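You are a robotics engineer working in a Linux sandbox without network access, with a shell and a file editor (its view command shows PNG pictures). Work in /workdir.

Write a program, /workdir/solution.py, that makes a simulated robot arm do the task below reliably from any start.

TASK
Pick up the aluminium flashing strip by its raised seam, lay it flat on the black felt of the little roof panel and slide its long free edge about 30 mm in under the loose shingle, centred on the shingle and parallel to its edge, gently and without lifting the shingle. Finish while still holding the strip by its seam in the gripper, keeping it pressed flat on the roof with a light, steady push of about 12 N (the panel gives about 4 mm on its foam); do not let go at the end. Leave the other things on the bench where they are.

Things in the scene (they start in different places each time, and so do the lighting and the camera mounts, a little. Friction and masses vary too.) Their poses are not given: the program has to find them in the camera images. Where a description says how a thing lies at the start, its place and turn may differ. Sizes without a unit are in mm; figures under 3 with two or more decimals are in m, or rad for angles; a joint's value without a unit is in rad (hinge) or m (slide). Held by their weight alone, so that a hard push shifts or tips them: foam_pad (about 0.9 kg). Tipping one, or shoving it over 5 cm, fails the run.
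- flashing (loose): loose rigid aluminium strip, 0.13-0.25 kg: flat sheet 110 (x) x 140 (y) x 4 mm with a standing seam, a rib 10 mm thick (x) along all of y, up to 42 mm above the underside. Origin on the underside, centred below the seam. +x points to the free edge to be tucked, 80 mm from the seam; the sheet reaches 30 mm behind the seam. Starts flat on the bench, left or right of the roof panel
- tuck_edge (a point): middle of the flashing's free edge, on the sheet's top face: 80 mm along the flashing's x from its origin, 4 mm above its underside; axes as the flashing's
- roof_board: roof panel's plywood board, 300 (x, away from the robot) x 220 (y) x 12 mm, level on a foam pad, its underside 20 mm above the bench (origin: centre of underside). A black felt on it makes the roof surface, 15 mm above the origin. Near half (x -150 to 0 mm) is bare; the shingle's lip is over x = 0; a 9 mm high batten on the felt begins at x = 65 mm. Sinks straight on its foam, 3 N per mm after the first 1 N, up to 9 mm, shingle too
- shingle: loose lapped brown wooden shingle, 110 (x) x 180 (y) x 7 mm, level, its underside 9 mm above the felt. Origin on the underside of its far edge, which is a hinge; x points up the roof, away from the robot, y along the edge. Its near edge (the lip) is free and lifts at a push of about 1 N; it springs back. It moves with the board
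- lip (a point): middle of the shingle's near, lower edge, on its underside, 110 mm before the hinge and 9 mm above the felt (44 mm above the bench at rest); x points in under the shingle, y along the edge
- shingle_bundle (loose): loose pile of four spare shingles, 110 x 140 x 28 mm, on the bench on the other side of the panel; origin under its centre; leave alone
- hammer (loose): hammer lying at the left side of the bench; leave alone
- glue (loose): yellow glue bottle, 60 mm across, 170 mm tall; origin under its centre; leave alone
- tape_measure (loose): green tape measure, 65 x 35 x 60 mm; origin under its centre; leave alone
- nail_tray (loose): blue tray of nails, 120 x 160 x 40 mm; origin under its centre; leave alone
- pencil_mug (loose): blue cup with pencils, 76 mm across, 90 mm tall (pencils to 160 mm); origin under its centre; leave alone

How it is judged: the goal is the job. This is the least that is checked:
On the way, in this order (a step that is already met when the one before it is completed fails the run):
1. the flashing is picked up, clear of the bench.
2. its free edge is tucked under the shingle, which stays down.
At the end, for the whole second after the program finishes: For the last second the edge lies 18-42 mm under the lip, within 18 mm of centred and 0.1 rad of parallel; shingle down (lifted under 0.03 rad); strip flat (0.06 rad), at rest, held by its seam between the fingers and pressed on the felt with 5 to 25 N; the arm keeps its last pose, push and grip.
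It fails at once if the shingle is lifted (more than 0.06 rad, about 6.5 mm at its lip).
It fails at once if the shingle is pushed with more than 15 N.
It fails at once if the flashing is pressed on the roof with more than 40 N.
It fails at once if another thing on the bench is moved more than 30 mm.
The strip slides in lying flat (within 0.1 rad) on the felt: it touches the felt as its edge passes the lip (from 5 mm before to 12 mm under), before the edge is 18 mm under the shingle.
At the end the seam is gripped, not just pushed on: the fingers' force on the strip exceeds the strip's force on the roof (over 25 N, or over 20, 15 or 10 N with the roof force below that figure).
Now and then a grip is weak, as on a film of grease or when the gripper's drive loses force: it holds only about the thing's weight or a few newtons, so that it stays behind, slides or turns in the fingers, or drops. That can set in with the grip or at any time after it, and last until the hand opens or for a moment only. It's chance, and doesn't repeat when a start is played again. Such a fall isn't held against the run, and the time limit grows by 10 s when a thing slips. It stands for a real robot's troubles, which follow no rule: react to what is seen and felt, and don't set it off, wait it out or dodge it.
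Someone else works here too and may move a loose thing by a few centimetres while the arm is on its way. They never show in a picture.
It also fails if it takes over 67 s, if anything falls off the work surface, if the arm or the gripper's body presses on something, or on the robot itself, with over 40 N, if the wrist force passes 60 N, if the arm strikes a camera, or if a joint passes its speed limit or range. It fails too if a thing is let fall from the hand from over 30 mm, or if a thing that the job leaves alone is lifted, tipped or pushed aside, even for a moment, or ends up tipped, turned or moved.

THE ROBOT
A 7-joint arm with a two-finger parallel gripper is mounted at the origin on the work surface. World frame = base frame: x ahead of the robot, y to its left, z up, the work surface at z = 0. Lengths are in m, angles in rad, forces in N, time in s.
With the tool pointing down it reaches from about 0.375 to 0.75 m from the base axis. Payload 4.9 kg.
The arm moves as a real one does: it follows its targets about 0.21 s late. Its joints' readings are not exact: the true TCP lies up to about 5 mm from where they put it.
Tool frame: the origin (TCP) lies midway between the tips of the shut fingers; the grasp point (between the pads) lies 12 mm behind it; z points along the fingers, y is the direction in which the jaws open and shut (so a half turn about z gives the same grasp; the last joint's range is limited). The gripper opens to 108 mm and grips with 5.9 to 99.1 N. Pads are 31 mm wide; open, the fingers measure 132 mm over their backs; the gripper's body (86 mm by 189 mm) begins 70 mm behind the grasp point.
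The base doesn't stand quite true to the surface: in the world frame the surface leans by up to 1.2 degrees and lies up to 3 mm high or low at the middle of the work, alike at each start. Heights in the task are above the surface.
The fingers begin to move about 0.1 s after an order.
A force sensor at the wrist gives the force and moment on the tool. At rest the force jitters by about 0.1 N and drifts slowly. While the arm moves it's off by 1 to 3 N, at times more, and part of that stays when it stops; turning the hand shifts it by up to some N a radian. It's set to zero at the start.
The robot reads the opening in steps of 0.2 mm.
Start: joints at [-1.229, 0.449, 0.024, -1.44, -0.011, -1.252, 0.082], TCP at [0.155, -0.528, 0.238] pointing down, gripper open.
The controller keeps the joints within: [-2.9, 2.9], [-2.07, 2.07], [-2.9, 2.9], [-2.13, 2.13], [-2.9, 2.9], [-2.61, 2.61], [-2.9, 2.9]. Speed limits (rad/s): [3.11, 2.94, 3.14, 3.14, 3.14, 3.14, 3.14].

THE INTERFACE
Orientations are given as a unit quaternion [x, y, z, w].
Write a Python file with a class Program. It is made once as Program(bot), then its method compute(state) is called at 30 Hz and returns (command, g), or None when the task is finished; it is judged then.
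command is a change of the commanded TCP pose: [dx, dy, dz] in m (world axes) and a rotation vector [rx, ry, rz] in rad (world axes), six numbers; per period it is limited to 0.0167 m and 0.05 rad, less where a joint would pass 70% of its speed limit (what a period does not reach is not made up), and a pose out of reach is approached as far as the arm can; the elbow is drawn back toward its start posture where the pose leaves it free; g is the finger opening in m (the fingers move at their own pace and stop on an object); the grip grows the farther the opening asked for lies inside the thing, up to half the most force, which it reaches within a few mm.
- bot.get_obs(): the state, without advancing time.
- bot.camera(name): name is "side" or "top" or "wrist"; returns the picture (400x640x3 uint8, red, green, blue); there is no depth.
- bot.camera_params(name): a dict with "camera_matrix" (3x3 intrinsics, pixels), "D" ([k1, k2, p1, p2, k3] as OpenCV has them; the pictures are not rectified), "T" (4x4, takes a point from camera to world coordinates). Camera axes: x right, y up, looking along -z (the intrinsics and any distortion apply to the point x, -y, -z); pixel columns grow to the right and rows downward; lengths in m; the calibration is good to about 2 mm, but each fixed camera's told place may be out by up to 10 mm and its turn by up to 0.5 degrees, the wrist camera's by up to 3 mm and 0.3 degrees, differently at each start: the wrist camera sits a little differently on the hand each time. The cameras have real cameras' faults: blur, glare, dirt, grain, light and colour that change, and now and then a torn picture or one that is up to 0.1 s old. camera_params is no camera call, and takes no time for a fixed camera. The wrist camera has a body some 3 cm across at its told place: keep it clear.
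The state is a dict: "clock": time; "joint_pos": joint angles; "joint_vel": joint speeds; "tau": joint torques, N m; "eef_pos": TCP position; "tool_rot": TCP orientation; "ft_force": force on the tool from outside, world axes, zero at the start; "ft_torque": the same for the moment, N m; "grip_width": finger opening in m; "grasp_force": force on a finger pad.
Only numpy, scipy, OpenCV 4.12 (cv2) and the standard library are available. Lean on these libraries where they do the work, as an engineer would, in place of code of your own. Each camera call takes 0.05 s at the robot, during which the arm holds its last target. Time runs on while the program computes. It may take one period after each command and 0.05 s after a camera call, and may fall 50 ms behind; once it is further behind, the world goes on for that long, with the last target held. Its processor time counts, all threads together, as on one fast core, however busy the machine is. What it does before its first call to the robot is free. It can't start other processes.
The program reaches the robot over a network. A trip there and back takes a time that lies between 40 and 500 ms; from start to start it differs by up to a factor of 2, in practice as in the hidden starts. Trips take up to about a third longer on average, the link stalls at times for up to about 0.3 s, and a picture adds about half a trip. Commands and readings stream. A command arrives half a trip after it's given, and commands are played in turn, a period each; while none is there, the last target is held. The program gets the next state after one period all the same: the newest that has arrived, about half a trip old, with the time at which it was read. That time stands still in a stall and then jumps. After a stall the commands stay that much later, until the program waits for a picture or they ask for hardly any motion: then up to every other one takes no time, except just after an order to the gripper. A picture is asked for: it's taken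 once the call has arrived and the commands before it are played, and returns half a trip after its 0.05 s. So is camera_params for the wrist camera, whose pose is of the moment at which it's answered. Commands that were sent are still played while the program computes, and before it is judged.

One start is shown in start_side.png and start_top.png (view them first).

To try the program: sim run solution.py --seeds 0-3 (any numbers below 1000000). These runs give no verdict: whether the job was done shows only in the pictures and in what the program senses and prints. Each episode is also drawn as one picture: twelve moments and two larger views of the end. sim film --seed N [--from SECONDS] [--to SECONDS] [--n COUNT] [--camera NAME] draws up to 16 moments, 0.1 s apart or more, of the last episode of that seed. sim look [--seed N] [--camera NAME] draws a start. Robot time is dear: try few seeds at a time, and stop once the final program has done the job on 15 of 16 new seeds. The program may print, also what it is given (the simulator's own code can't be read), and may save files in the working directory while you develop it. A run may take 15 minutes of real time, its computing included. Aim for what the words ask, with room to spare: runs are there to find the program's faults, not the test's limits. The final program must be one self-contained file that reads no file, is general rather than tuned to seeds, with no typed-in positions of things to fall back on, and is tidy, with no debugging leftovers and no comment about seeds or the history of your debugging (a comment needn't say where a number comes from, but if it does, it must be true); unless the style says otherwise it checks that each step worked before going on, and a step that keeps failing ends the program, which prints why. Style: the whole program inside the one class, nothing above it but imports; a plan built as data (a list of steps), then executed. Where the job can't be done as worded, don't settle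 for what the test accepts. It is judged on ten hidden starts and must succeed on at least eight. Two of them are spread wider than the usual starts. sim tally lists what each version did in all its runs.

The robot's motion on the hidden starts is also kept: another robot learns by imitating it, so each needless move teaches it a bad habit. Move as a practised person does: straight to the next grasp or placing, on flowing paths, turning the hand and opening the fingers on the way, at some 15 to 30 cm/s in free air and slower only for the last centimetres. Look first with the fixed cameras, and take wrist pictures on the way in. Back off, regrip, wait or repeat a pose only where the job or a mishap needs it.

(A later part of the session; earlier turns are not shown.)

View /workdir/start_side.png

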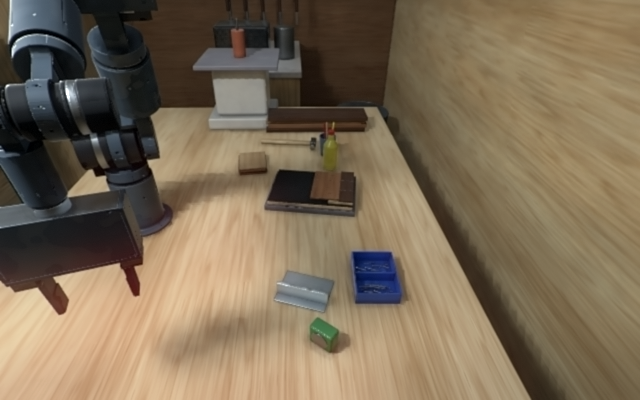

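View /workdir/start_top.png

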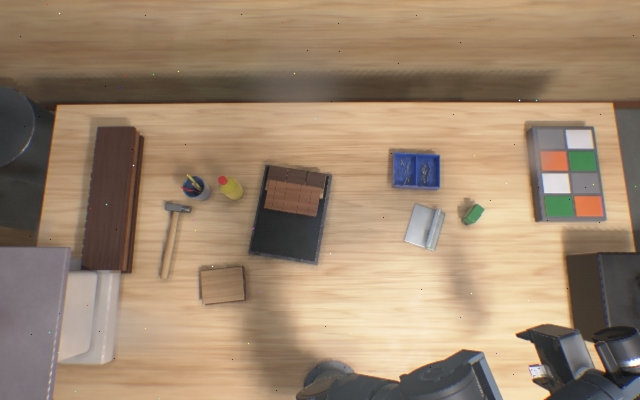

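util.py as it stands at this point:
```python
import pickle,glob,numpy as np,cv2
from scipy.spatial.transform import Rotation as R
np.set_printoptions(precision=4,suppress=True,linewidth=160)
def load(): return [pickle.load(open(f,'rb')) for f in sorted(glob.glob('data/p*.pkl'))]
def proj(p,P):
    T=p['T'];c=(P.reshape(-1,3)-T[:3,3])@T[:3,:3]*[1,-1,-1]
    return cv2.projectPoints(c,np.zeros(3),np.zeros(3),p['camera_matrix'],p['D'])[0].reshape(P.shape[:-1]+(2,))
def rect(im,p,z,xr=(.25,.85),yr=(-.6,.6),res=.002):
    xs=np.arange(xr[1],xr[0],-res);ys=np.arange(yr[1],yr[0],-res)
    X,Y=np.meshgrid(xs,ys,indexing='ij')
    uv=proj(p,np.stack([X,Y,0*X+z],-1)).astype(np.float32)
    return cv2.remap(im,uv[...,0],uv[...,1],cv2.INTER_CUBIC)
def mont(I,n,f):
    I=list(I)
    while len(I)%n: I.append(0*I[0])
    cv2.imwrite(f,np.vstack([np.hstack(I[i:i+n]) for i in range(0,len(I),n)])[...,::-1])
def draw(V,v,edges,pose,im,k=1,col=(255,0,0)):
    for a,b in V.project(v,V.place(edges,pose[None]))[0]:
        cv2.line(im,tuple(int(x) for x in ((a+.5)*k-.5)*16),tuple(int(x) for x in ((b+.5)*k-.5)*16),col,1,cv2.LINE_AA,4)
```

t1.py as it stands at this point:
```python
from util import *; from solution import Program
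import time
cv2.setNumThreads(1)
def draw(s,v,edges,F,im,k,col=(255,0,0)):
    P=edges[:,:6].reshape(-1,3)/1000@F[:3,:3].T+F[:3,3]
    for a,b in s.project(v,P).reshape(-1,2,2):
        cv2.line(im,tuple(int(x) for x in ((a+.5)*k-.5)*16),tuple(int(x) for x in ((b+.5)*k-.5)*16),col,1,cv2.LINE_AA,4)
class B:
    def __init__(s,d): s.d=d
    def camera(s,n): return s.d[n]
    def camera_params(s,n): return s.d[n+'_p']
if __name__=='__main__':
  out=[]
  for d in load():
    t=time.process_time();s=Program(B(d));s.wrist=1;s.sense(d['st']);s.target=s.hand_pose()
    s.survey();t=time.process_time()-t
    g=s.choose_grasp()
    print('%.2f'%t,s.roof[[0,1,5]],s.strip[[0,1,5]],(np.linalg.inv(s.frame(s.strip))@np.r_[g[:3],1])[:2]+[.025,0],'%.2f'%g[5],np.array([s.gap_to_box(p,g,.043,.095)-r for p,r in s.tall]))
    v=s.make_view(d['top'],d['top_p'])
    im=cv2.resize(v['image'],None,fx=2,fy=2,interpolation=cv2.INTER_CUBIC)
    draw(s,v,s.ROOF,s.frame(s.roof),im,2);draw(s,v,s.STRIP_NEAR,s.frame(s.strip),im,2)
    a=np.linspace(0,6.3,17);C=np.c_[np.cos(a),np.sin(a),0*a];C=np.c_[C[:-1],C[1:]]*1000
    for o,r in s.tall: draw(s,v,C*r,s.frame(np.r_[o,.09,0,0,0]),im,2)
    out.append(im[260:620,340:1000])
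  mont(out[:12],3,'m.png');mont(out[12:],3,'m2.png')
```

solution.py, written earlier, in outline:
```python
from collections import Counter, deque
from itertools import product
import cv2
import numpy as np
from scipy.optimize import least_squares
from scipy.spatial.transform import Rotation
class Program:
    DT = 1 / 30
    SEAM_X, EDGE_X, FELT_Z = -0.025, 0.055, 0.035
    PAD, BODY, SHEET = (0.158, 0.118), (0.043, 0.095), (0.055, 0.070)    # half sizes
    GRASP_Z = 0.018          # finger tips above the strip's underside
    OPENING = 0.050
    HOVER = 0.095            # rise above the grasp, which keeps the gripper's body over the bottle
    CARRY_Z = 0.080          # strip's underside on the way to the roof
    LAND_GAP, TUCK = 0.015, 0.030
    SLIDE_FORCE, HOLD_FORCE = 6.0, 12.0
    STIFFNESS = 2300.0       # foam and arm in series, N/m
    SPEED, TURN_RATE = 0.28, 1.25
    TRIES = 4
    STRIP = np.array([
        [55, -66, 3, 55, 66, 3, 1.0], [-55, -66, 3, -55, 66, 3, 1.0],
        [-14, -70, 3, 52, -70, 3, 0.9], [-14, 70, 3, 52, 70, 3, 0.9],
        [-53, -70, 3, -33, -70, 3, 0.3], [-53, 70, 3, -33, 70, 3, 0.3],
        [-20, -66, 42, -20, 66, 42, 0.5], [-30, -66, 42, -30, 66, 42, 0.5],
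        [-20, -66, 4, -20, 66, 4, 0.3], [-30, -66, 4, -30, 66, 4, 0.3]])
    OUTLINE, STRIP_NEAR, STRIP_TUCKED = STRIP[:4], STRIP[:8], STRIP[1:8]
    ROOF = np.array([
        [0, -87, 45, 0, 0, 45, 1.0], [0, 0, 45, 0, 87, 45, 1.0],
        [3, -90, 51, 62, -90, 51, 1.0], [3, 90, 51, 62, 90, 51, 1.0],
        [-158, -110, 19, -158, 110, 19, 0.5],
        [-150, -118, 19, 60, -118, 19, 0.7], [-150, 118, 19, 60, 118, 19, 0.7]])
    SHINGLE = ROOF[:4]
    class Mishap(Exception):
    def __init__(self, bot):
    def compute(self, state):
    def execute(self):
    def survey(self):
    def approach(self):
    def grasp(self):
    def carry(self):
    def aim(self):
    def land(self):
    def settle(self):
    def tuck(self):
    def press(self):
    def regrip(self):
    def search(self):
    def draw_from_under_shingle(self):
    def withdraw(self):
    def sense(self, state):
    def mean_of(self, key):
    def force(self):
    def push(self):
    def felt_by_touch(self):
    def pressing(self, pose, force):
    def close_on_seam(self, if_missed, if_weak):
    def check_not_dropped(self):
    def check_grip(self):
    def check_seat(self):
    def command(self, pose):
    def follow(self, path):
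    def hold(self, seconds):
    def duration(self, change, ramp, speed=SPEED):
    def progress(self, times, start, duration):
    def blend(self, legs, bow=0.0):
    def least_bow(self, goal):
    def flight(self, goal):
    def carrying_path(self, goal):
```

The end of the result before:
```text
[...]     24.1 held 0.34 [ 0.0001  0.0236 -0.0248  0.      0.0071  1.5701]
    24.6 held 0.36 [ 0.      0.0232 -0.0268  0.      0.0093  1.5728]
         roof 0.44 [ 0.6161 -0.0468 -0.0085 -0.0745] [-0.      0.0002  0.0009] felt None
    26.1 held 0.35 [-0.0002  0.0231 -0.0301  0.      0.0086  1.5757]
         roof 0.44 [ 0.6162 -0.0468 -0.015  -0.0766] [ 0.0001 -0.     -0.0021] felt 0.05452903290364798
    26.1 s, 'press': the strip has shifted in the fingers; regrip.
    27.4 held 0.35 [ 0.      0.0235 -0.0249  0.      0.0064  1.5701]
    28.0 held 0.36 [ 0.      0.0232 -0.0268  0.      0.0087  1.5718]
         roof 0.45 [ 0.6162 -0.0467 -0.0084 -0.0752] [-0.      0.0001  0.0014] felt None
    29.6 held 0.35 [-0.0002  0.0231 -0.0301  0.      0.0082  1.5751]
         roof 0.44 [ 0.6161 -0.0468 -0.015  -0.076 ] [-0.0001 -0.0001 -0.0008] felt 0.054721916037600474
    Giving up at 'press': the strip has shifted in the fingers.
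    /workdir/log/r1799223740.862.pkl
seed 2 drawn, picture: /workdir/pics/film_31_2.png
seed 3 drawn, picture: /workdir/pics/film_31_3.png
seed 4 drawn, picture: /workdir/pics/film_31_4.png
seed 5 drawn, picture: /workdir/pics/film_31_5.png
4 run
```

```bash
cd /workdir; cat > show.py <<'E'
from util import *; import sys
from solution import Program; from t1 import draw
s=Program(None)
def overlay(l,f,k=2,n=4):
    out=[]
    for p in l['pics'][2:14]:
        if p['params']['camera_matrix'][0,0]>300: continue
        v=dict(K=p['params']['camera_matrix'],T=p['params']['T'])
        im=cv2.resize(p['image'],None,fx=k,fy=k,interpolation=cv2.INTER_CUBIC)
        st=[x for x in p['fits'] if len(x[0])>4];ro=[x for x in p['fits'] if len(x[0])==4]
        if st:
            x=max(st,key=lambda x:x[2]) if p['tag'] in('approach','search') else st[-1];draw(s,v,x[0],x[1],im,k)
        for x in ro: draw(s,v,x[0],x[1],im,k,(0,255,0))
        im=im[70*k:280*k,190*k:440*k].copy();cv2.putText(im,'%s %.1f'%(p['tag'],p['st']['clock']),(5,20),0,.6,(255,0,255),2);out.append(im)
    mont(out,n,f)
def trace(l,t0,t1,step=2):
    for tag,st,tg,g,z in l['tr'][::step]:
        if t0<=st['clock']<=t1: print('%-8s %.2f'%(tag,st['clock']),(tg[:3]*1000).round(1),(st['eef_pos']*1000).round(1),(st['ft_force']-[0,0,z or 0]).round(1),st['ft_torque'].round(2),'g%.0f w%.1f f%.1f'%(g*1000,st['grip_width']*1000,st['grasp_force']))
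if __name__=='__main__':
    l=pickle.load(open(glob.glob('log/r*'+sys.argv[1]+'*')[0],'rb'));print([(a,round(b,1)) for a,b in l['tags']])
    if len(sys.argv)>3: trace(l,float(sys.argv[2]),float(sys.argv[3]),int(sys.argv[4]) if len(sys.argv)>4 else 2)
    else: overlay(l,sys.argv[2])
E
python3 show.py 731.172 w0.png; python3 show.py 740.862 w1.png; python3 show.py 731.172 7.3 16 3; python3 show.py 740.862 6.3 7.5 1;python3 show.py 740.862 12.9 19.2 3
```

View /workdir/w0.png

View /workdir/w1.png

```text
[('approach', 0.0), ('grasp', 3.2), ('carry', 5.0), ('land', 7.2), ('tuck', 9.4), ('press', 11.1), ('regrip', 12.2), ('settle', 13.4), ('tuck', 14.0), ('press', 14.7)]
[('approach', 0.0), ('grasp', 4.5), ('carry', 6.3), ('search', 7.3), ('grasp', 8.0), ('carry', 10.5), ('land', 12.7), ('regrip', 14.2), ('settle', 15.5), ('tuck', 16.1), ('press', 17.7), ('regrip', 18.9), ('settle', 20.2), ('tuck', 20.8), ('press', 21.6), ('regrip', 22.4), ('settle', 23.8), ('tuck', 24.3), ('press', 25.1), ('regrip', 25.8), ('settle', 27.2), ('tuck', 27.8), ('press', 28.5)]
[('approach', 0.0), ('grasp', 3.2), ('carry', 5.0), ('land', 7.2), ('tuck', 9.4), ('press', 11.1), ('regrip', 12.2), ('settle', 13.4), ('tuck', 14.0), ('press', 14.7)]
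land     7.59 [486.2  47.5  80.7] [482.5  46.4  82.5] [-0.1 -0.3  0.3] [0.02 0.02 0.01] g0 w9.9 f45.2
land     7.68 [493.1  46.5  76.4] [482.6  46.9  82.4] [-0.  -0.8 -0. ] [0.02 0.01 0.  ] g0 w9.9 f45.2
land     7.79 [495.4  46.1  69.4] [482.5  47.2  82. ] [-0.8  0.1 -0. ] [0.02 0.09 0.  ] g0 w9.9 f45.2
land     7.89 [495.4  46.1  62. ] [485.5  47.3  81.1] [-0.6 -1.   0.4] [0.02 0.05 0.01] g0 w9.9 f45.2
land     7.99 [495.4  46.1  56.9] [490.   47.1  78.2] [-0.5  0.3  0.7] [0.02 0.01 0.01] g0 w9.9 f45.2
land     8.09 [495.4  46.1  55. ] [493.   46.5  72.5] [0.  0.  1.2] [ 0.03 -0.01 -0.  ] g0 w9.9 f45.2
land     8.18 [495.4  46.1  54.9] [494.3  45.9  66.6] [-0. -1. -0.] [0.01 0.02 0.  ] g0 w9.9 f45.2
land     8.28 [495.4  46.1  54.9] [495.3  45.6  61.2] [-0.  -0.3 -0.3] [ 0.01 -0.    0.  ] g0 w9.9 f45.2
land     8.38 [495.4  46.1  53.9] [495.2  45.6  57.6] [-0.1 -0.3 -0.1] [ 0.03  0.03 -0.  ] g0 w9.9 f45.2
land     8.48 [495.4  46.1  52.7] [495.4  45.8  56.2] [ 0.6 -0.4 -0.3] [0.03 0.01 0.  ] g0 w9.9 f45.2
land     8.59 [495.4  46.1  51.5] [495.4  45.9  55.6] [ 0.3 -0.4 -0.5] [ 0.02  0.02 -0.  ] g0 w9.9 f45.2
land     8.68 [495.4  46.1  50.3] [495.4  45.9  54.9] [ 0.3 -0.2 -0.1] [0.01 0.02 0.01] g0 w9.9 f45.2
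land     8.78 [495.4  46.1  49.1] [495.4  45.9  53.8] [ 0.1 -0.4 -0.4] [0.02 0.02 0.  ] g0 w9.9 f45.2
land     8.89 [495.4  46.1  47.9] [495.4  45.9  52.5] [ 0.  -0.1  0. ] [0.03 0.02 0.  ] g0 w9.9 f45.2
land     8.99 [495.4  46.1  46.7] [495.4  46.   51.3] [-1.7  0.3  3.4] [ 0.06  0.11 -0.  ] g0 w9.9 f45.2
land     9.07 [495.4  46.1  48.2] [495.3  46.   50.4] [-2.8  0.4  5. ] [0.07 0.27 0.01] g0 w9.9 f45.2
land     9.19 [495.4  46.1  49.2] [495.3  46.   49.2] [-4.   0.3  6.5] [0.09 0.56 0.01] g0 w9.9 f45.2
land     9.28 [495.4  46.1  48.9] [495.3  46.   48.1] [-3.9  0.   6.2] [0.09 0.52 0.01] g0 w9.9 f45.2
tuck     9.62 [495.4  45.9  48.3] [495.3  45.9  48.4] [-2.6  0.4  5. ] [0.12 0.24 0.02] g0 w9.9 f45.2
tuck     9.74 [496.2  45.8  48.1] [495.3  45.9  48.6] [-2.4  0.2  4.9] [0.09 0.26 0.01] g0 w9.9 f45.2
tuck     9.83 [498.5  45.4  48.1] [495.3  45.9  48.6] [-2.6  0.2  4.9] [0.09 0.28 0.01] g0 w9.9 f45.2
tuck     9.93 [502.3  44.8  48.1] [495.3  45.9  48.7] [-3.   0.1  4.6] [0.08 0.36 0.  ] g0 w9.9 f45.2
tuck     10.03 [506.9  44.1  48.1] [495.5  45.9  48.8] [-3.2  0.5  4.6] [ 0.05  0.42 -0.01] g0 w9.9 f45.2
tuck     10.13 [511.6  43.4  48.1] [496.8  45.8  49. ] [-2.8 -0.3  3.8] [ 0.    0.4  -0.02] g0 w9.9 f45.2
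tuck     10.23 [516.2  42.7  48.1] [498.7  45.7  48.8] [-3.9 -0.5  4.6] [-0.02  0.5  -0.03] g0 w9.9 f45.2
tuck     10.34 [520.9  42.   48.1] [502.2  45.4  48.5] [-3.9  0.6  5.5] [0.13 0.53 0.  ] g0 w9.9 f45.2
tuck     10.44 [525.6  41.3  48.2] [506.3  44.4  48.4] [-3.7  0.8  5.6] [0.19 0.54 0.03] g0 w9.9 f45.2
tuck     10.53 [530.2  40.6  48.2] [510.3  43.6  48.3] [-4.3  0.7  5.7] [0.12 0.6  0.01] g0 w9.9 f45.2
tuck     10.63 [534.9  39.9  48.1] [514.8  42.9  48.2] [-4.5  0.5  5.2] [ 0.1   0.62 -0.01] g0 w9.9 f45.2
tuck     10.74 [539.   39.2  48.1] [519.9  42.2  48.2] [-4.3  0.7  6. ] [ 0.1   0.61 -0.  ] g0 w9.9 f45.2
tuck     10.84 [541.9  38.8  48.2] [524.6  41.5  48.3] [-4.7 -0.1  6.1] [ 0.1   0.62 -0.  ] g0 w9.9 f45.2
tuck     10.93 [543.1  38.6  48.4] [528.9  40.8  48.3] [-4.6  0.3  6.3] [ 0.1   0.62 -0.  ] g0 w9.9 f45.2
tuck     11.04 [543.4  38.6  48.5] [533.8  40.1  48.2] [-4.5  0.8  6.6] [ 0.11  0.63 -0.  ] g0 w9.9 f45.2
press    11.13 [543.4  38.6  47.7] [537.4  39.5  48.2] [-4.6  0.8  6.5] [0.11 0.63 0.  ] g0 w9.9 f45.2
press    11.24 [543.4  38.6  46.6] [540.6  39.   48.3] [-4.6  0.4  6.8] [ 0.12  0.62 -0.  ] g0 w9.9 f45.2
press    11.33 [543.4  38.6  46.2] [542.1  38.8  48.4] [-4.6  0.4  6. ] [0.1  0.61 0.  ] g0 w9.9 f45.2
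press    11.43 [543.4  38.6  46. ] [542.9  38.8  48.4] [-4.5  0.1  6.6] [-0.08  0.62 -0.05] g0 w9.9 f45.2
press    11.54 [543.4  38.6  45.9] [543.1  38.8  47.9] [-4.1  0.2  6.7] [ 0.08  0.52 -0.07] g0 w9.9 f45.2
press    11.63 [543.4  38.6  45.5] [543.2  38.6  47.2] [-4.6  1.2  6.2] [ 0.22  0.59 -0.01] g0 w9.9 f45.2
press    11.74 [543.4  38.6  44.8] [543.3  38.4  46.6] [-4.6  1.   6.6] [0.23 0.61 0.05] g0 w9.9 f45.2
press    11.84 [543.4  38.6  44.4] [543.4  38.3  46.2] [-4.2  0.6  6.5] [0.15 0.62 0.05] g0 w9.9 f45.2
press    11.94 [543.4  38.6  44. ] [543.5  38.3  45.9] [-4.3  0.1  6.8] [0.08 0.63 0.02] g0 w9.9 f45.2
press    12.04 [543.4  38.6  43.6] [543.6  38.4  45.4] [-4.5 -0.1  6.6] [0.05 0.63 0.  ] g0 w9.9 f45.2
press    12.14 [543.4  38.6  43.1] [543.6  38.5  44.9] [-4.5  0.3  6.3] [ 0.04  0.64 -0.02] g0 w9.9 f45.2
regrip   12.24 [543.4  38.6  42.9] [543.7  38.5  44.5] [-4.3  0.   6.4] [ 0.03  0.63 -0.02] g34 w9.9 f45.2
regrip   12.33 [543.4  38.6  42.9] [543.8  38.6  44.2] [-4.3  0.1  6.4] [ 0.04  0.64 -0.02] g34 w9.9 f45.2
regrip   12.43 [543.4  38.6  42.9] [543.9  38.6  43.8] [-4.7 -0.   6.8] [ 0.05  0.63 -0.03] g34 w9.9 f45.2
regrip   12.54 [543.4  38.6  42.9] [544.6  38.7  43.3] [ 0.1 -0.3  1.9] [ 0.02 -0.01  0.  ] g34 w18.0 f0.0
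regrip   12.62 [543.4  38.6  44. ] [544.5  38.7  43.1] [ 0.  -0.3  1.9] [ 0.02 -0.01  0.  ] g34 w28.5 f0.0
regrip   12.74 [543.4  38.7  47.3] [544.4  38.7  43.1] [ 0.1 -0.2  1.9] [ 0.03 -0.01  0.01] g34 w33.5 f0.0
regrip   12.84 [543.4  38.8  51.1] [544.   38.6  43.1] [ 0.3 -0.   2. ] [ 0.01 -0.01  0.  ] g34 w33.9 f0.0
regrip   12.93 [543.4  38.8  52.9] [543.3  38.6  43.2] [-0.2 -0.6  1.7] [ 0.01 -0.02  0.01] g34 w34.0 f0.0
regrip   13.04 [543.4  38.8  53. ] [542.4  38.5  44.9] [-0.1 -0.1  1.6] [0.01 0.01 0.  ] g34 w34.0 f0.0
regrip   13.14 [543.4  38.8  53. ] [543.1  38.6  48.4] [ 0.2 -0.1  2.3] [ 0.02 -0.02 -0.  ] g0 w34.0 f0.0
regrip   13.24 [543.4  38.8  53. ] [543.6  38.8  51.2] [-0.1 -0.1  1.8] [ 0.02 -0.02  0.01] g0 w34.0 f0.0
regrip   13.33 [543.4  38.8  53. ] [543.7  38.8  52.4] [-0.1 -0.2  2. ] [ 0.02 -0.    0.01] g0 w33.1 f0.0
settle   13.68 [543.4  38.8  52.5] [543.8  38.8  53.2] [-0.1 -0.2  3.1] [-0.05 -0.22 -0.01] g0 w9.9 f49.3
settle   13.78 [543.4  38.8  52.1] [543.8  38.8  53.2] [ 0.5 -0.3  2.9] [-0.07 -0.29 -0.02] g0 w9.9 f49.3
settle   13.89 [543.4  38.8  51.9] [543.8  38.8  53.2] [ 0.5 -0.6  2.9] [-0.09 -0.33 -0.01] g0 w9.9 f49.3
tuck     14.23 [543.9  38.7  52. ] [543.8  38.8  52.9] [-1.1 -0.6  4.1] [-0.17  0.01 -0.01] g0 w9.9 f49.3
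tuck     14.33 [544.5  38.4  52. ] [543.8  38.8  52.6] [-1.1 -0.3  4.8] [-0.18 -0.02 -0.02] g0 w9.9 f49.3
tuck     14.43 [545.7  37.8  52. ] [543.8  38.8  52.4] [-1.2 -0.7  4.7] [-0.18 -0.06 -0.01] g0 w9.9 f49.4
tuck     14.53 [546.6  37.3  51.9] [543.7  38.8  52.3] [-0.9 -0.4  4.9] [-0.14 -0.16 -0.01] g0 w9.9 f49.4
tuck     14.62 [546.8  37.2  52. ] [543.8  38.8  52.1] [-2.4 -0.5  6.2] [-0.17  0.16 -0.02] g0 w9.9 f49.4
press    14.73 [546.8  37.2  51.2] [543.8  38.7  51.9] [-5.3  1.8  7.3] [0.37 0.8  0.05] g0 w9.9 f49.4
press    14.82 [546.8  37.2  50.2] [544.6  38.4  51.8] [-4.8  1.6  7. ] [0.38 0.64 0.08] g0 w9.9 f49.4
press    14.93 [546.8  37.2  49.8] [545.2  38.2  51.7] [-5.   2.   7.1] [0.43 0.64 0.09] g0 w9.9 f49.4
press    15.03 [546.8  37.2  49.8] [545.3  38.1  51.4] [-4.6  2.1  8.2] [0.47 0.53 0.1 ] g0 w9.9 f49.4
press    15.13 [546.8  37.2  49.8] [545.3  38.1  50.8] [-5.8  2.1  9.7] [0.43 0.66 0.08] g0 w9.9 f49.4
press    15.22 [546.8  37.2  49.7] [545.2  38.1  50.4] [-6.3  1.9 10.3] [0.37 0.79 0.08] g0 w9.9 f49.5
press    15.32 [546.8  37.2  49.7] [545.2  38.1  50.1] [-6.8  2.4 11.2] [0.41 0.88 0.08] g0 w9.9 f49.5
press    15.43 [546.8  37.2  49.7] [545.2  38.1  50. ] [-6.9  2.5 11.1] [0.46 0.92 0.09] g0 w9.9 f49.5
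[('approach', 0.0), ('grasp', 4.5), ('carry', 6.3), ('search', 7.3), ('grasp', 8.0), ('carry', 10.5), ('land', 12.7), ('regrip', 14.2), ('settle', 15.5), ('tuck', 16.1), ('press', 17.7), ('regrip', 18.9), ('settle', 20.2), ('tuck', 20.8), ('press', 21.6), ('regrip', 22.4), ('settle', 23.8), ('tuck', 24.3), ('press', 25.1), ('regrip', 25.8), ('settle', 27.2), ('tuck', 27.8), ('press', 28.5)]
grasp    6.32 [394.6 194.8  18. ] [394.3 194.5  18.9] [-0.3 -0.1 -0.2] [ 0.01 -0.02  0.  ] g0 w32.4 f0.0
carry    6.34 [394.6 194.8  18.1] [394.4 194.5  18.9] [ 0.1 -0.3  0.1] [ 0.03 -0.03 -0.  ] g0 w29.3 f0.0
carry    6.66 [394.6 194.8  18.5] [394.8 194.7  18.5] [-2.1 -0.9  7.3] [0.05 0.37 0.02] g0 w9.9 f49.5
carry    6.68 [394.6 194.8  19.4] [394.8 194.7  18.5] [-0.3  0.1  2.4] [ 0.2  -0.07  0.03] g0 w9.9 f49.5
carry    6.72 [394.6 194.8  21.2] [394.8 194.7  18.5] [-0.3 -0.6  1.2] [ 0.04 -0.08  0.01] g0 w10.0 f11.8
carry    6.77 [394.6 194.8  23.9] [394.8 194.7  18.4] [ 0.3 -0.2  0.6] [ 0.08 -0.13  0.  ] g0 w10.0 f6.0
carry    6.79 [394.6 194.8  27.7] [394.8 194.7  18.4] [ 0.4 -0.2  0.3] [ 0.07 -0.14  0.  ] g0 w10.0 f5.4
carry    6.83 [394.6 194.8  32.5] [394.8 194.8  18.3] [ 0.6 -0.2  0.5] [ 0.08 -0.14  0.01] g0 w10.0 f5.2
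carry    6.86 [394.6 194.8  38.3] [394.7 194.8  18.2] [ 0.4 -0.1  0.6] [ 0.08 -0.15  0.01] g0 w10.0 f5.2
carry    6.89 [394.6 194.8  44.8] [394.7 194.8  18.2] [ 0.3 -0.2  0.5] [ 0.03 -0.12  0.01] g0 w10.0 f5.2
carry    6.92 [394.6 194.8  52. ] [394.7 194.8  18.2] [ 0.1 -0.3 -0.7] [ 0.03 -0.07 -0.01] g0 w10.0 f5.2
carry    6.97 [394.6 194.8  59.5] [394.7 194.8  18.4] [ 0.4  0.3 -0.8] [ 0.15 -0.16 -0.  ] g0 w10.0 f5.2
carry    6.99 [394.6 194.8  67. ] [394.6 194.7  18.5] [ 0.6  0.5 -1.1] [ 0.14 -0.14 -0.01] g0 w10.0 f5.2
carry    7.03 [394.6 194.7  74.3] [394.3 194.5  19.1] [ 0.8 -0.  -1.4] [ 0.12 -0.13 -0.  ] g0 w10.0 f5.2
carry    7.06 [394.8 194.4  81. ] [394.  194.3  20.2] [ 0.1  0.2 -1.1] [ 0.12 -0.12 -0.  ] g0 w10.0 f5.2
carry    7.09 [395.1 193.6  87. ] [393.8 194.2  22.1] [-0.3 -0.3 -1.2] [ 0.1  -0.12 -0.01] g0 w10.0 f5.2
carry    7.13 [395.8 192.1  92.1] [393.7 194.   25.6] [-0.5 -0.5 -1.5] [ 0.09 -0.1  -0.  ] g0 w10.0 f5.2
carry    7.16 [396.9 189.8  96.1] [393.7 194.   28.4] [-0.7 -0.1 -1.3] [ 0.06 -0.08 -0.01] g0 w10.0 f5.2
carry    7.19 [398.3 186.6  99.1] [393.7 194.   32.8] [-0.6  0.1 -0.6] [-0.01  0.   -0.01] g0 w9.9 f5.2
carry    7.22 [400.2 182.4 101.2] [393.8 194.   37.9] [ 0.4 -0.3 -0.7] [ 0.   -0.04 -0.02] g0 w8.4 f0.2
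search   7.26 [400.2 182.4 101.2] [394.  194.1  43.6] [ 0.2 -1.3 -0.3] [ 0.   -0.02  0.  ] g50 w4.1 f0.0
search   7.29 [400.1 182.6 101.7] [394.3 194.3  49.7] [ 0.1 -0.6 -0.1] [ 0.02 -0.02  0.  ] g50 w2.1 f0.0
search   7.33 [399.7 183.2 102.8] [394.6 194.4  56.2] [ 0.1 -0.1  0.8] [ 0.02 -0.01  0.01] g50 w1.0 f0.0
search   7.35 [399.1 184.1 104.8] [394.9 194.4  61.1] [0.1 0.2 0.5] [ 0.03 -0.01 -0.01] g50 w0.6 f0.0
search   7.39 [398.3 185.5 107.7] [395.4 194.2  69.1] [ 0.9 -1.5  0.2] [ 0.03 -0.01 -0.  ] g50 w0.5 f0.0
search   7.42 [397.3 187.1 111.4] [395.9 193.8  75.2] [-0.2 -0.7  1.3] [ 0.06 -0.01 -0.  ] g50 w0.5 f0.0
search   7.47 [396.2 188.9 115.8] [396.7 192.9  82. ] [ 0.7 -0.2  0.9] [0.1  0.01 0.  ] g50 w0.5 f0.0
search   7.50 [395.1 190.6 120.6] [397.5 191.5  86.7] [ 1.3 -0.1  1.2] [ 0.05 -0.02 -0.  ] g50 w0.5 f0.0
[('approach', 0.0), ('grasp', 4.5), ('carry', 6.3), ('search', 7.3), ('grasp', 8.0), ('carry', 10.5), ('land', 12.7), ('regrip', 14.2), ('settle', 15.5), ('tuck', 16.1), ('press', 17.7), ('regrip', 18.9), ('settle', 20.2), ('tuck', 20.8), ('press', 21.6), ('regrip', 22.4), ('settle', 23.8), ('tuck', 24.3), ('press', 25.1), ('regrip', 25.8), ('settle', 27.2), ('tuck', 27.8), ('press', 28.5)]
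land     12.96 [499.  -33.9  81.4] [498.1 -32.1  83.4] [ 0.6 -0.6 -0.2] [-0.   -0.04 -0.01] g0 w9.9 f25.5
land     13.07 [507.  -35.8  79.2] [498.5 -32.7  82.9] [ 0.3 -0.3  0. ] [-0.01  0.   -0.01] g0 w9.9 f25.5
land     13.18 [518.3 -38.5  73.8] [498.4 -33.2  82.4] [ 0.1 -0.5 -0.2] [-0.02  0.02 -0.01] g0 w9.9 f25.5
land     13.27 [522.1 -39.4  66.1] [498.5 -33.6  81.9] [-0.8 -0.1 -0.3] [-0.02  0.09 -0.02] g0 w9.9 f25.5
land     13.37 [522.1 -39.4  59.1] [502.5 -34.5  81. ] [-0.5  0.5  0.4] [ 0.    0.11 -0.01] g0 w9.9 f25.5
land     13.47 [522.1 -39.4  54.9] [511.  -36.4  77.8] [ 0.6 -0.2  1.3] [-0.   -0.05 -0.  ] g0 w9.9 f25.5
land     13.56 [522.1 -39.4  53.9] [516.5 -38.1  72.1] [ 0.4 -0.3  1.5] [-0.02 -0.07 -0.  ] g0 w9.9 f25.5
land     13.68 [522.1 -39.4  53.8] [519.5 -39.4  63.8] [-0.2 -0.6 -0.7] [-0.03  0.02 -0.01] g0 w9.9 f25.5
land     13.77 [522.1 -39.4  53.8] [521.2 -39.5  59.4] [ 0.6 -0.3 -0.3] [-0.01 -0.04 -0.01] g0 w9.9 f25.5
land     13.88 [522.1 -39.4  53.9] [521.6 -39.5  56.4] [-2.  -0.5  4.4] [ 0.02  0.19 -0.02] g0 w9.9 f25.5
land     13.97 [522.1 -39.4  54.9] [521.7 -39.6  55.4] [-2.4  0.   4.9] [ 0.01  0.31 -0.01] g0 w9.9 f25.4
land     14.06 [522.1 -39.4  54.7] [522.  -39.5  54.7] [-2.2 -0.3  4.5] [ 0.    0.31 -0.02] g0 w9.9 f25.5
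regrip   14.18 [522.1 -39.5  54.3] [522.1 -39.5  54. ] [-1.9  0.4  4.1] [ 0.02  0.17 -0.01] g34 w9.9 f25.5
regrip   14.55 [522.1 -39.5  54.3] [522.1 -39.5  54.4] [-1.5  0.3  3.4] [ 0.05  0.17 -0.  ] g34 w9.9 f25.5
regrip   14.65 [522.1 -39.5  54.3] [522.1 -39.5  54.4] [-1.2  0.4  3.3] [0.09 0.18 0.01] g34 w9.9 f25.5
regrip   14.75 [522.1 -39.5  54.3] [522.3 -39.6  54.4] [-0.  -0.   1.9] [ 0. -0. -0.] g34 w12.7 f0.0
regrip   14.85 [522.  -39.4  54.1] [522.5 -39.6  54.4] [ 0.  -0.   1.9] [ 0.   -0.02  0.  ] g34 w24.2 f0.0
regrip   14.95 [521.5 -39.3  53.4] [522.3 -39.5  54.4] [ 0.2 -0.3  2. ] [ 0.   -0.02 -0.  ] g34 w32.6 f0.0
regrip   15.05 [521.2 -39.2  53. ] [522.3 -39.5  54.4] [-0.1 -0.3  2.2] [ 0.   -0.02 -0.01] g34 w33.9 f0.0
regrip   15.14 [521.2 -39.2  53. ] [522.2 -39.5  54.4] [ 0.  -0.2  2.1] [ 0.01 -0.02 -0.  ] g0 w34.0 f0.0
regrip   15.24 [521.2 -39.2  53. ] [521.9 -39.5  54. ] [-0.3  0.1  2.4] [ 0.01 -0.02  0.  ] g0 w34.0 f0.0
regrip   15.26 [521.2 -39.2  53. ] [521.9 -39.4  54. ] [-0.4 -0.1  2.1] [ 0.02 -0.01 -0.  ] g0 w34.0 f0.0
settle   15.46 [521.2 -39.2  52.8] [521.3 -39.2  53.3] [ 0.1 -0.1  1.9] [ 0.01 -0.02 -0.  ] g0 w28.6 f0.0
settle   15.92 [521.2 -39.2  52.5] [521.5 -39.2  53.3] [ 0.6 -0.3  3.6] [ 0.01 -0.43  0.06] g0 w9.9 f49.4
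settle   16.00 [521.2 -39.2  52.4] [521.5 -39.2  53.3] [ 0.9 -0.2  3.8] [ 0.02 -0.49  0.06] g0 w9.9 f49.4
tuck     16.11 [521.5 -39.2  52.3] [521.5 -39.2  53.2] [1.1 0.2 4. ] [ 0.03 -0.54  0.07] g0 w9.9 f49.4
tuck     16.51 [522.  -39.3  52.2] [521.5 -39.2  52.6] [2.  0.1 5.1] [ 0.   -0.76  0.04] g0 w9.9 f49.4
tuck     16.60 [523.8 -39.4  52.2] [521.5 -39.2  52.6] [ 2.2 -0.2  5.1] [ 0.01 -0.79  0.06] g0 w9.9 f49.4
tuck     16.71 [527.2 -39.7  52.2] [521.4 -39.2  52.5] [2.3 0.1 5.2] [ 0.03 -0.84  0.06] g0 w9.9 f49.4
tuck     16.81 [531.7 -40.1  52.2] [521.5 -39.2  52.4] [ 0.2 -0.3  6. ] [ 0.05 -0.43  0.05] g0 w9.9 f49.4
tuck     16.92 [536.4 -40.5  52.3] [521.5 -39.2  52.5] [-2.2  0.3  6.1] [0.12 0.09 0.03] g0 w9.9 f49.4
tuck     17.01 [541.1 -40.9  52.6] [522.8 -39.4  52.7] [-3.4  0.8  7. ] [0.08 0.5  0.02] g0 w9.9 f49.4
tuck     17.11 [545.9 -41.3  52.8] [526.9 -39.8  52.6] [-3.2  0.2  6.1] [ 0.05  0.44 -0.  ] g0 w9.9 f49.4
tuck     17.21 [550.6 -41.7  52.7] [531.4 -40.2  52.5] [-3.2  0.2  5.8] [0.06 0.47 0.01] g0 w9.9 f49.4
tuck     17.32 [555.3 -42.1  52.7] [536.4 -40.6  52.5] [-4.1 -0.1  7. ] [ 0.04  0.47 -0.01] g0 w9.9 f49.4
tuck     17.41 [559.2 -42.4  52.8] [540.8 -40.9  52.6] [-3.3  0.3  6.3] [ 0.03  0.43 -0.01] g0 w9.9 f49.4
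tuck     17.50 [561.7 -42.6  52.8] [545.2 -41.2  52.8] [-3.2  0.3  6.2] [ 0.03  0.42 -0.01] g0 w9.9 f49.4
tuck     17.61 [562.7 -42.7  52.7] [550.4 -41.7  52.8] [-3.7  0.2  5.7] [0.03 0.44 0.01] g0 w9.9 f49.4
tuck     17.72 [562.8 -42.7  52.7] [555.1 -42.   52.8] [-2.9 -0.   5.5] [ 0.02  0.4  -0.01] g0 w9.9 f49.4
press    17.81 [562.8 -42.7  51.5] [558.2 -42.3  52.8] [-3.7  0.2  5.6] [0.02 0.43 0.  ] g0 w9.9 f49.4
press    17.92 [562.8 -42.7  50.5] [560.6 -42.5  52.8] [-2.8 -0.2  5.9] [ 0.02  0.41 -0.02] g0 w9.9 f49.4
press    18.02 [562.8 -42.7  50.3] [561.6 -42.6  52.8] [-3.   0.2  6.5] [ 0.03  0.43 -0.01] g0 w9.9 f49.4
press    18.11 [562.8 -42.7  50.3] [562.  -42.7  52.4] [-3.4  0.2  7.2] [ 0.03  0.51 -0.01] g0 w9.9 f49.4
press    18.21 [562.8 -42.7  50.4] [561.9 -42.7  51.8] [-5.3  0.1  8.6] [ 0.07  0.68 -0.01] g0 w9.9 f49.4
press    18.32 [562.8 -42.7  50.3] [562.2 -42.7  51.4] [-5.6  0.4  9.5] [0.06 0.69 0.  ] g0 w9.9 f49.4
press    18.40 [562.8 -42.7  50.3] [562.5 -42.7  51.3] [-5.6  0.4  9.7] [0.06 0.69 0.01] g0 w9.9 f49.4
press    18.51 [562.8 -42.7  50.3] [562.5 -42.7  51.1] [-5.5  0.1 10. ] [0.09 0.67 0.01] g0 w9.9 f49.5
press    18.59 [562.8 -42.7  50.2] [562.5 -42.7  50.9] [-5.3  0.6 10.2] [0.1  0.66 0.02] g0 w9.9 f49.5
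press    18.71 [562.8 -42.7  50.2] [562.5 -42.7  50.7] [-5.4  0.7 11. ] [0.11 0.64 0.01] g0 w9.9 f49.5
press    18.81 [562.8 -42.7  50.2] [562.5 -42.7  50.5] [-5.3  0.6 11.4] [0.1  0.62 0.01] g0 w9.9 f49.5
regrip   19.19 [562.5 -42.7  50.2] [562.5 -42.7  50.3] [-5.6  0.6 11.9] [0.13 0.61 0.01] g34 w9.9 f49.5
```

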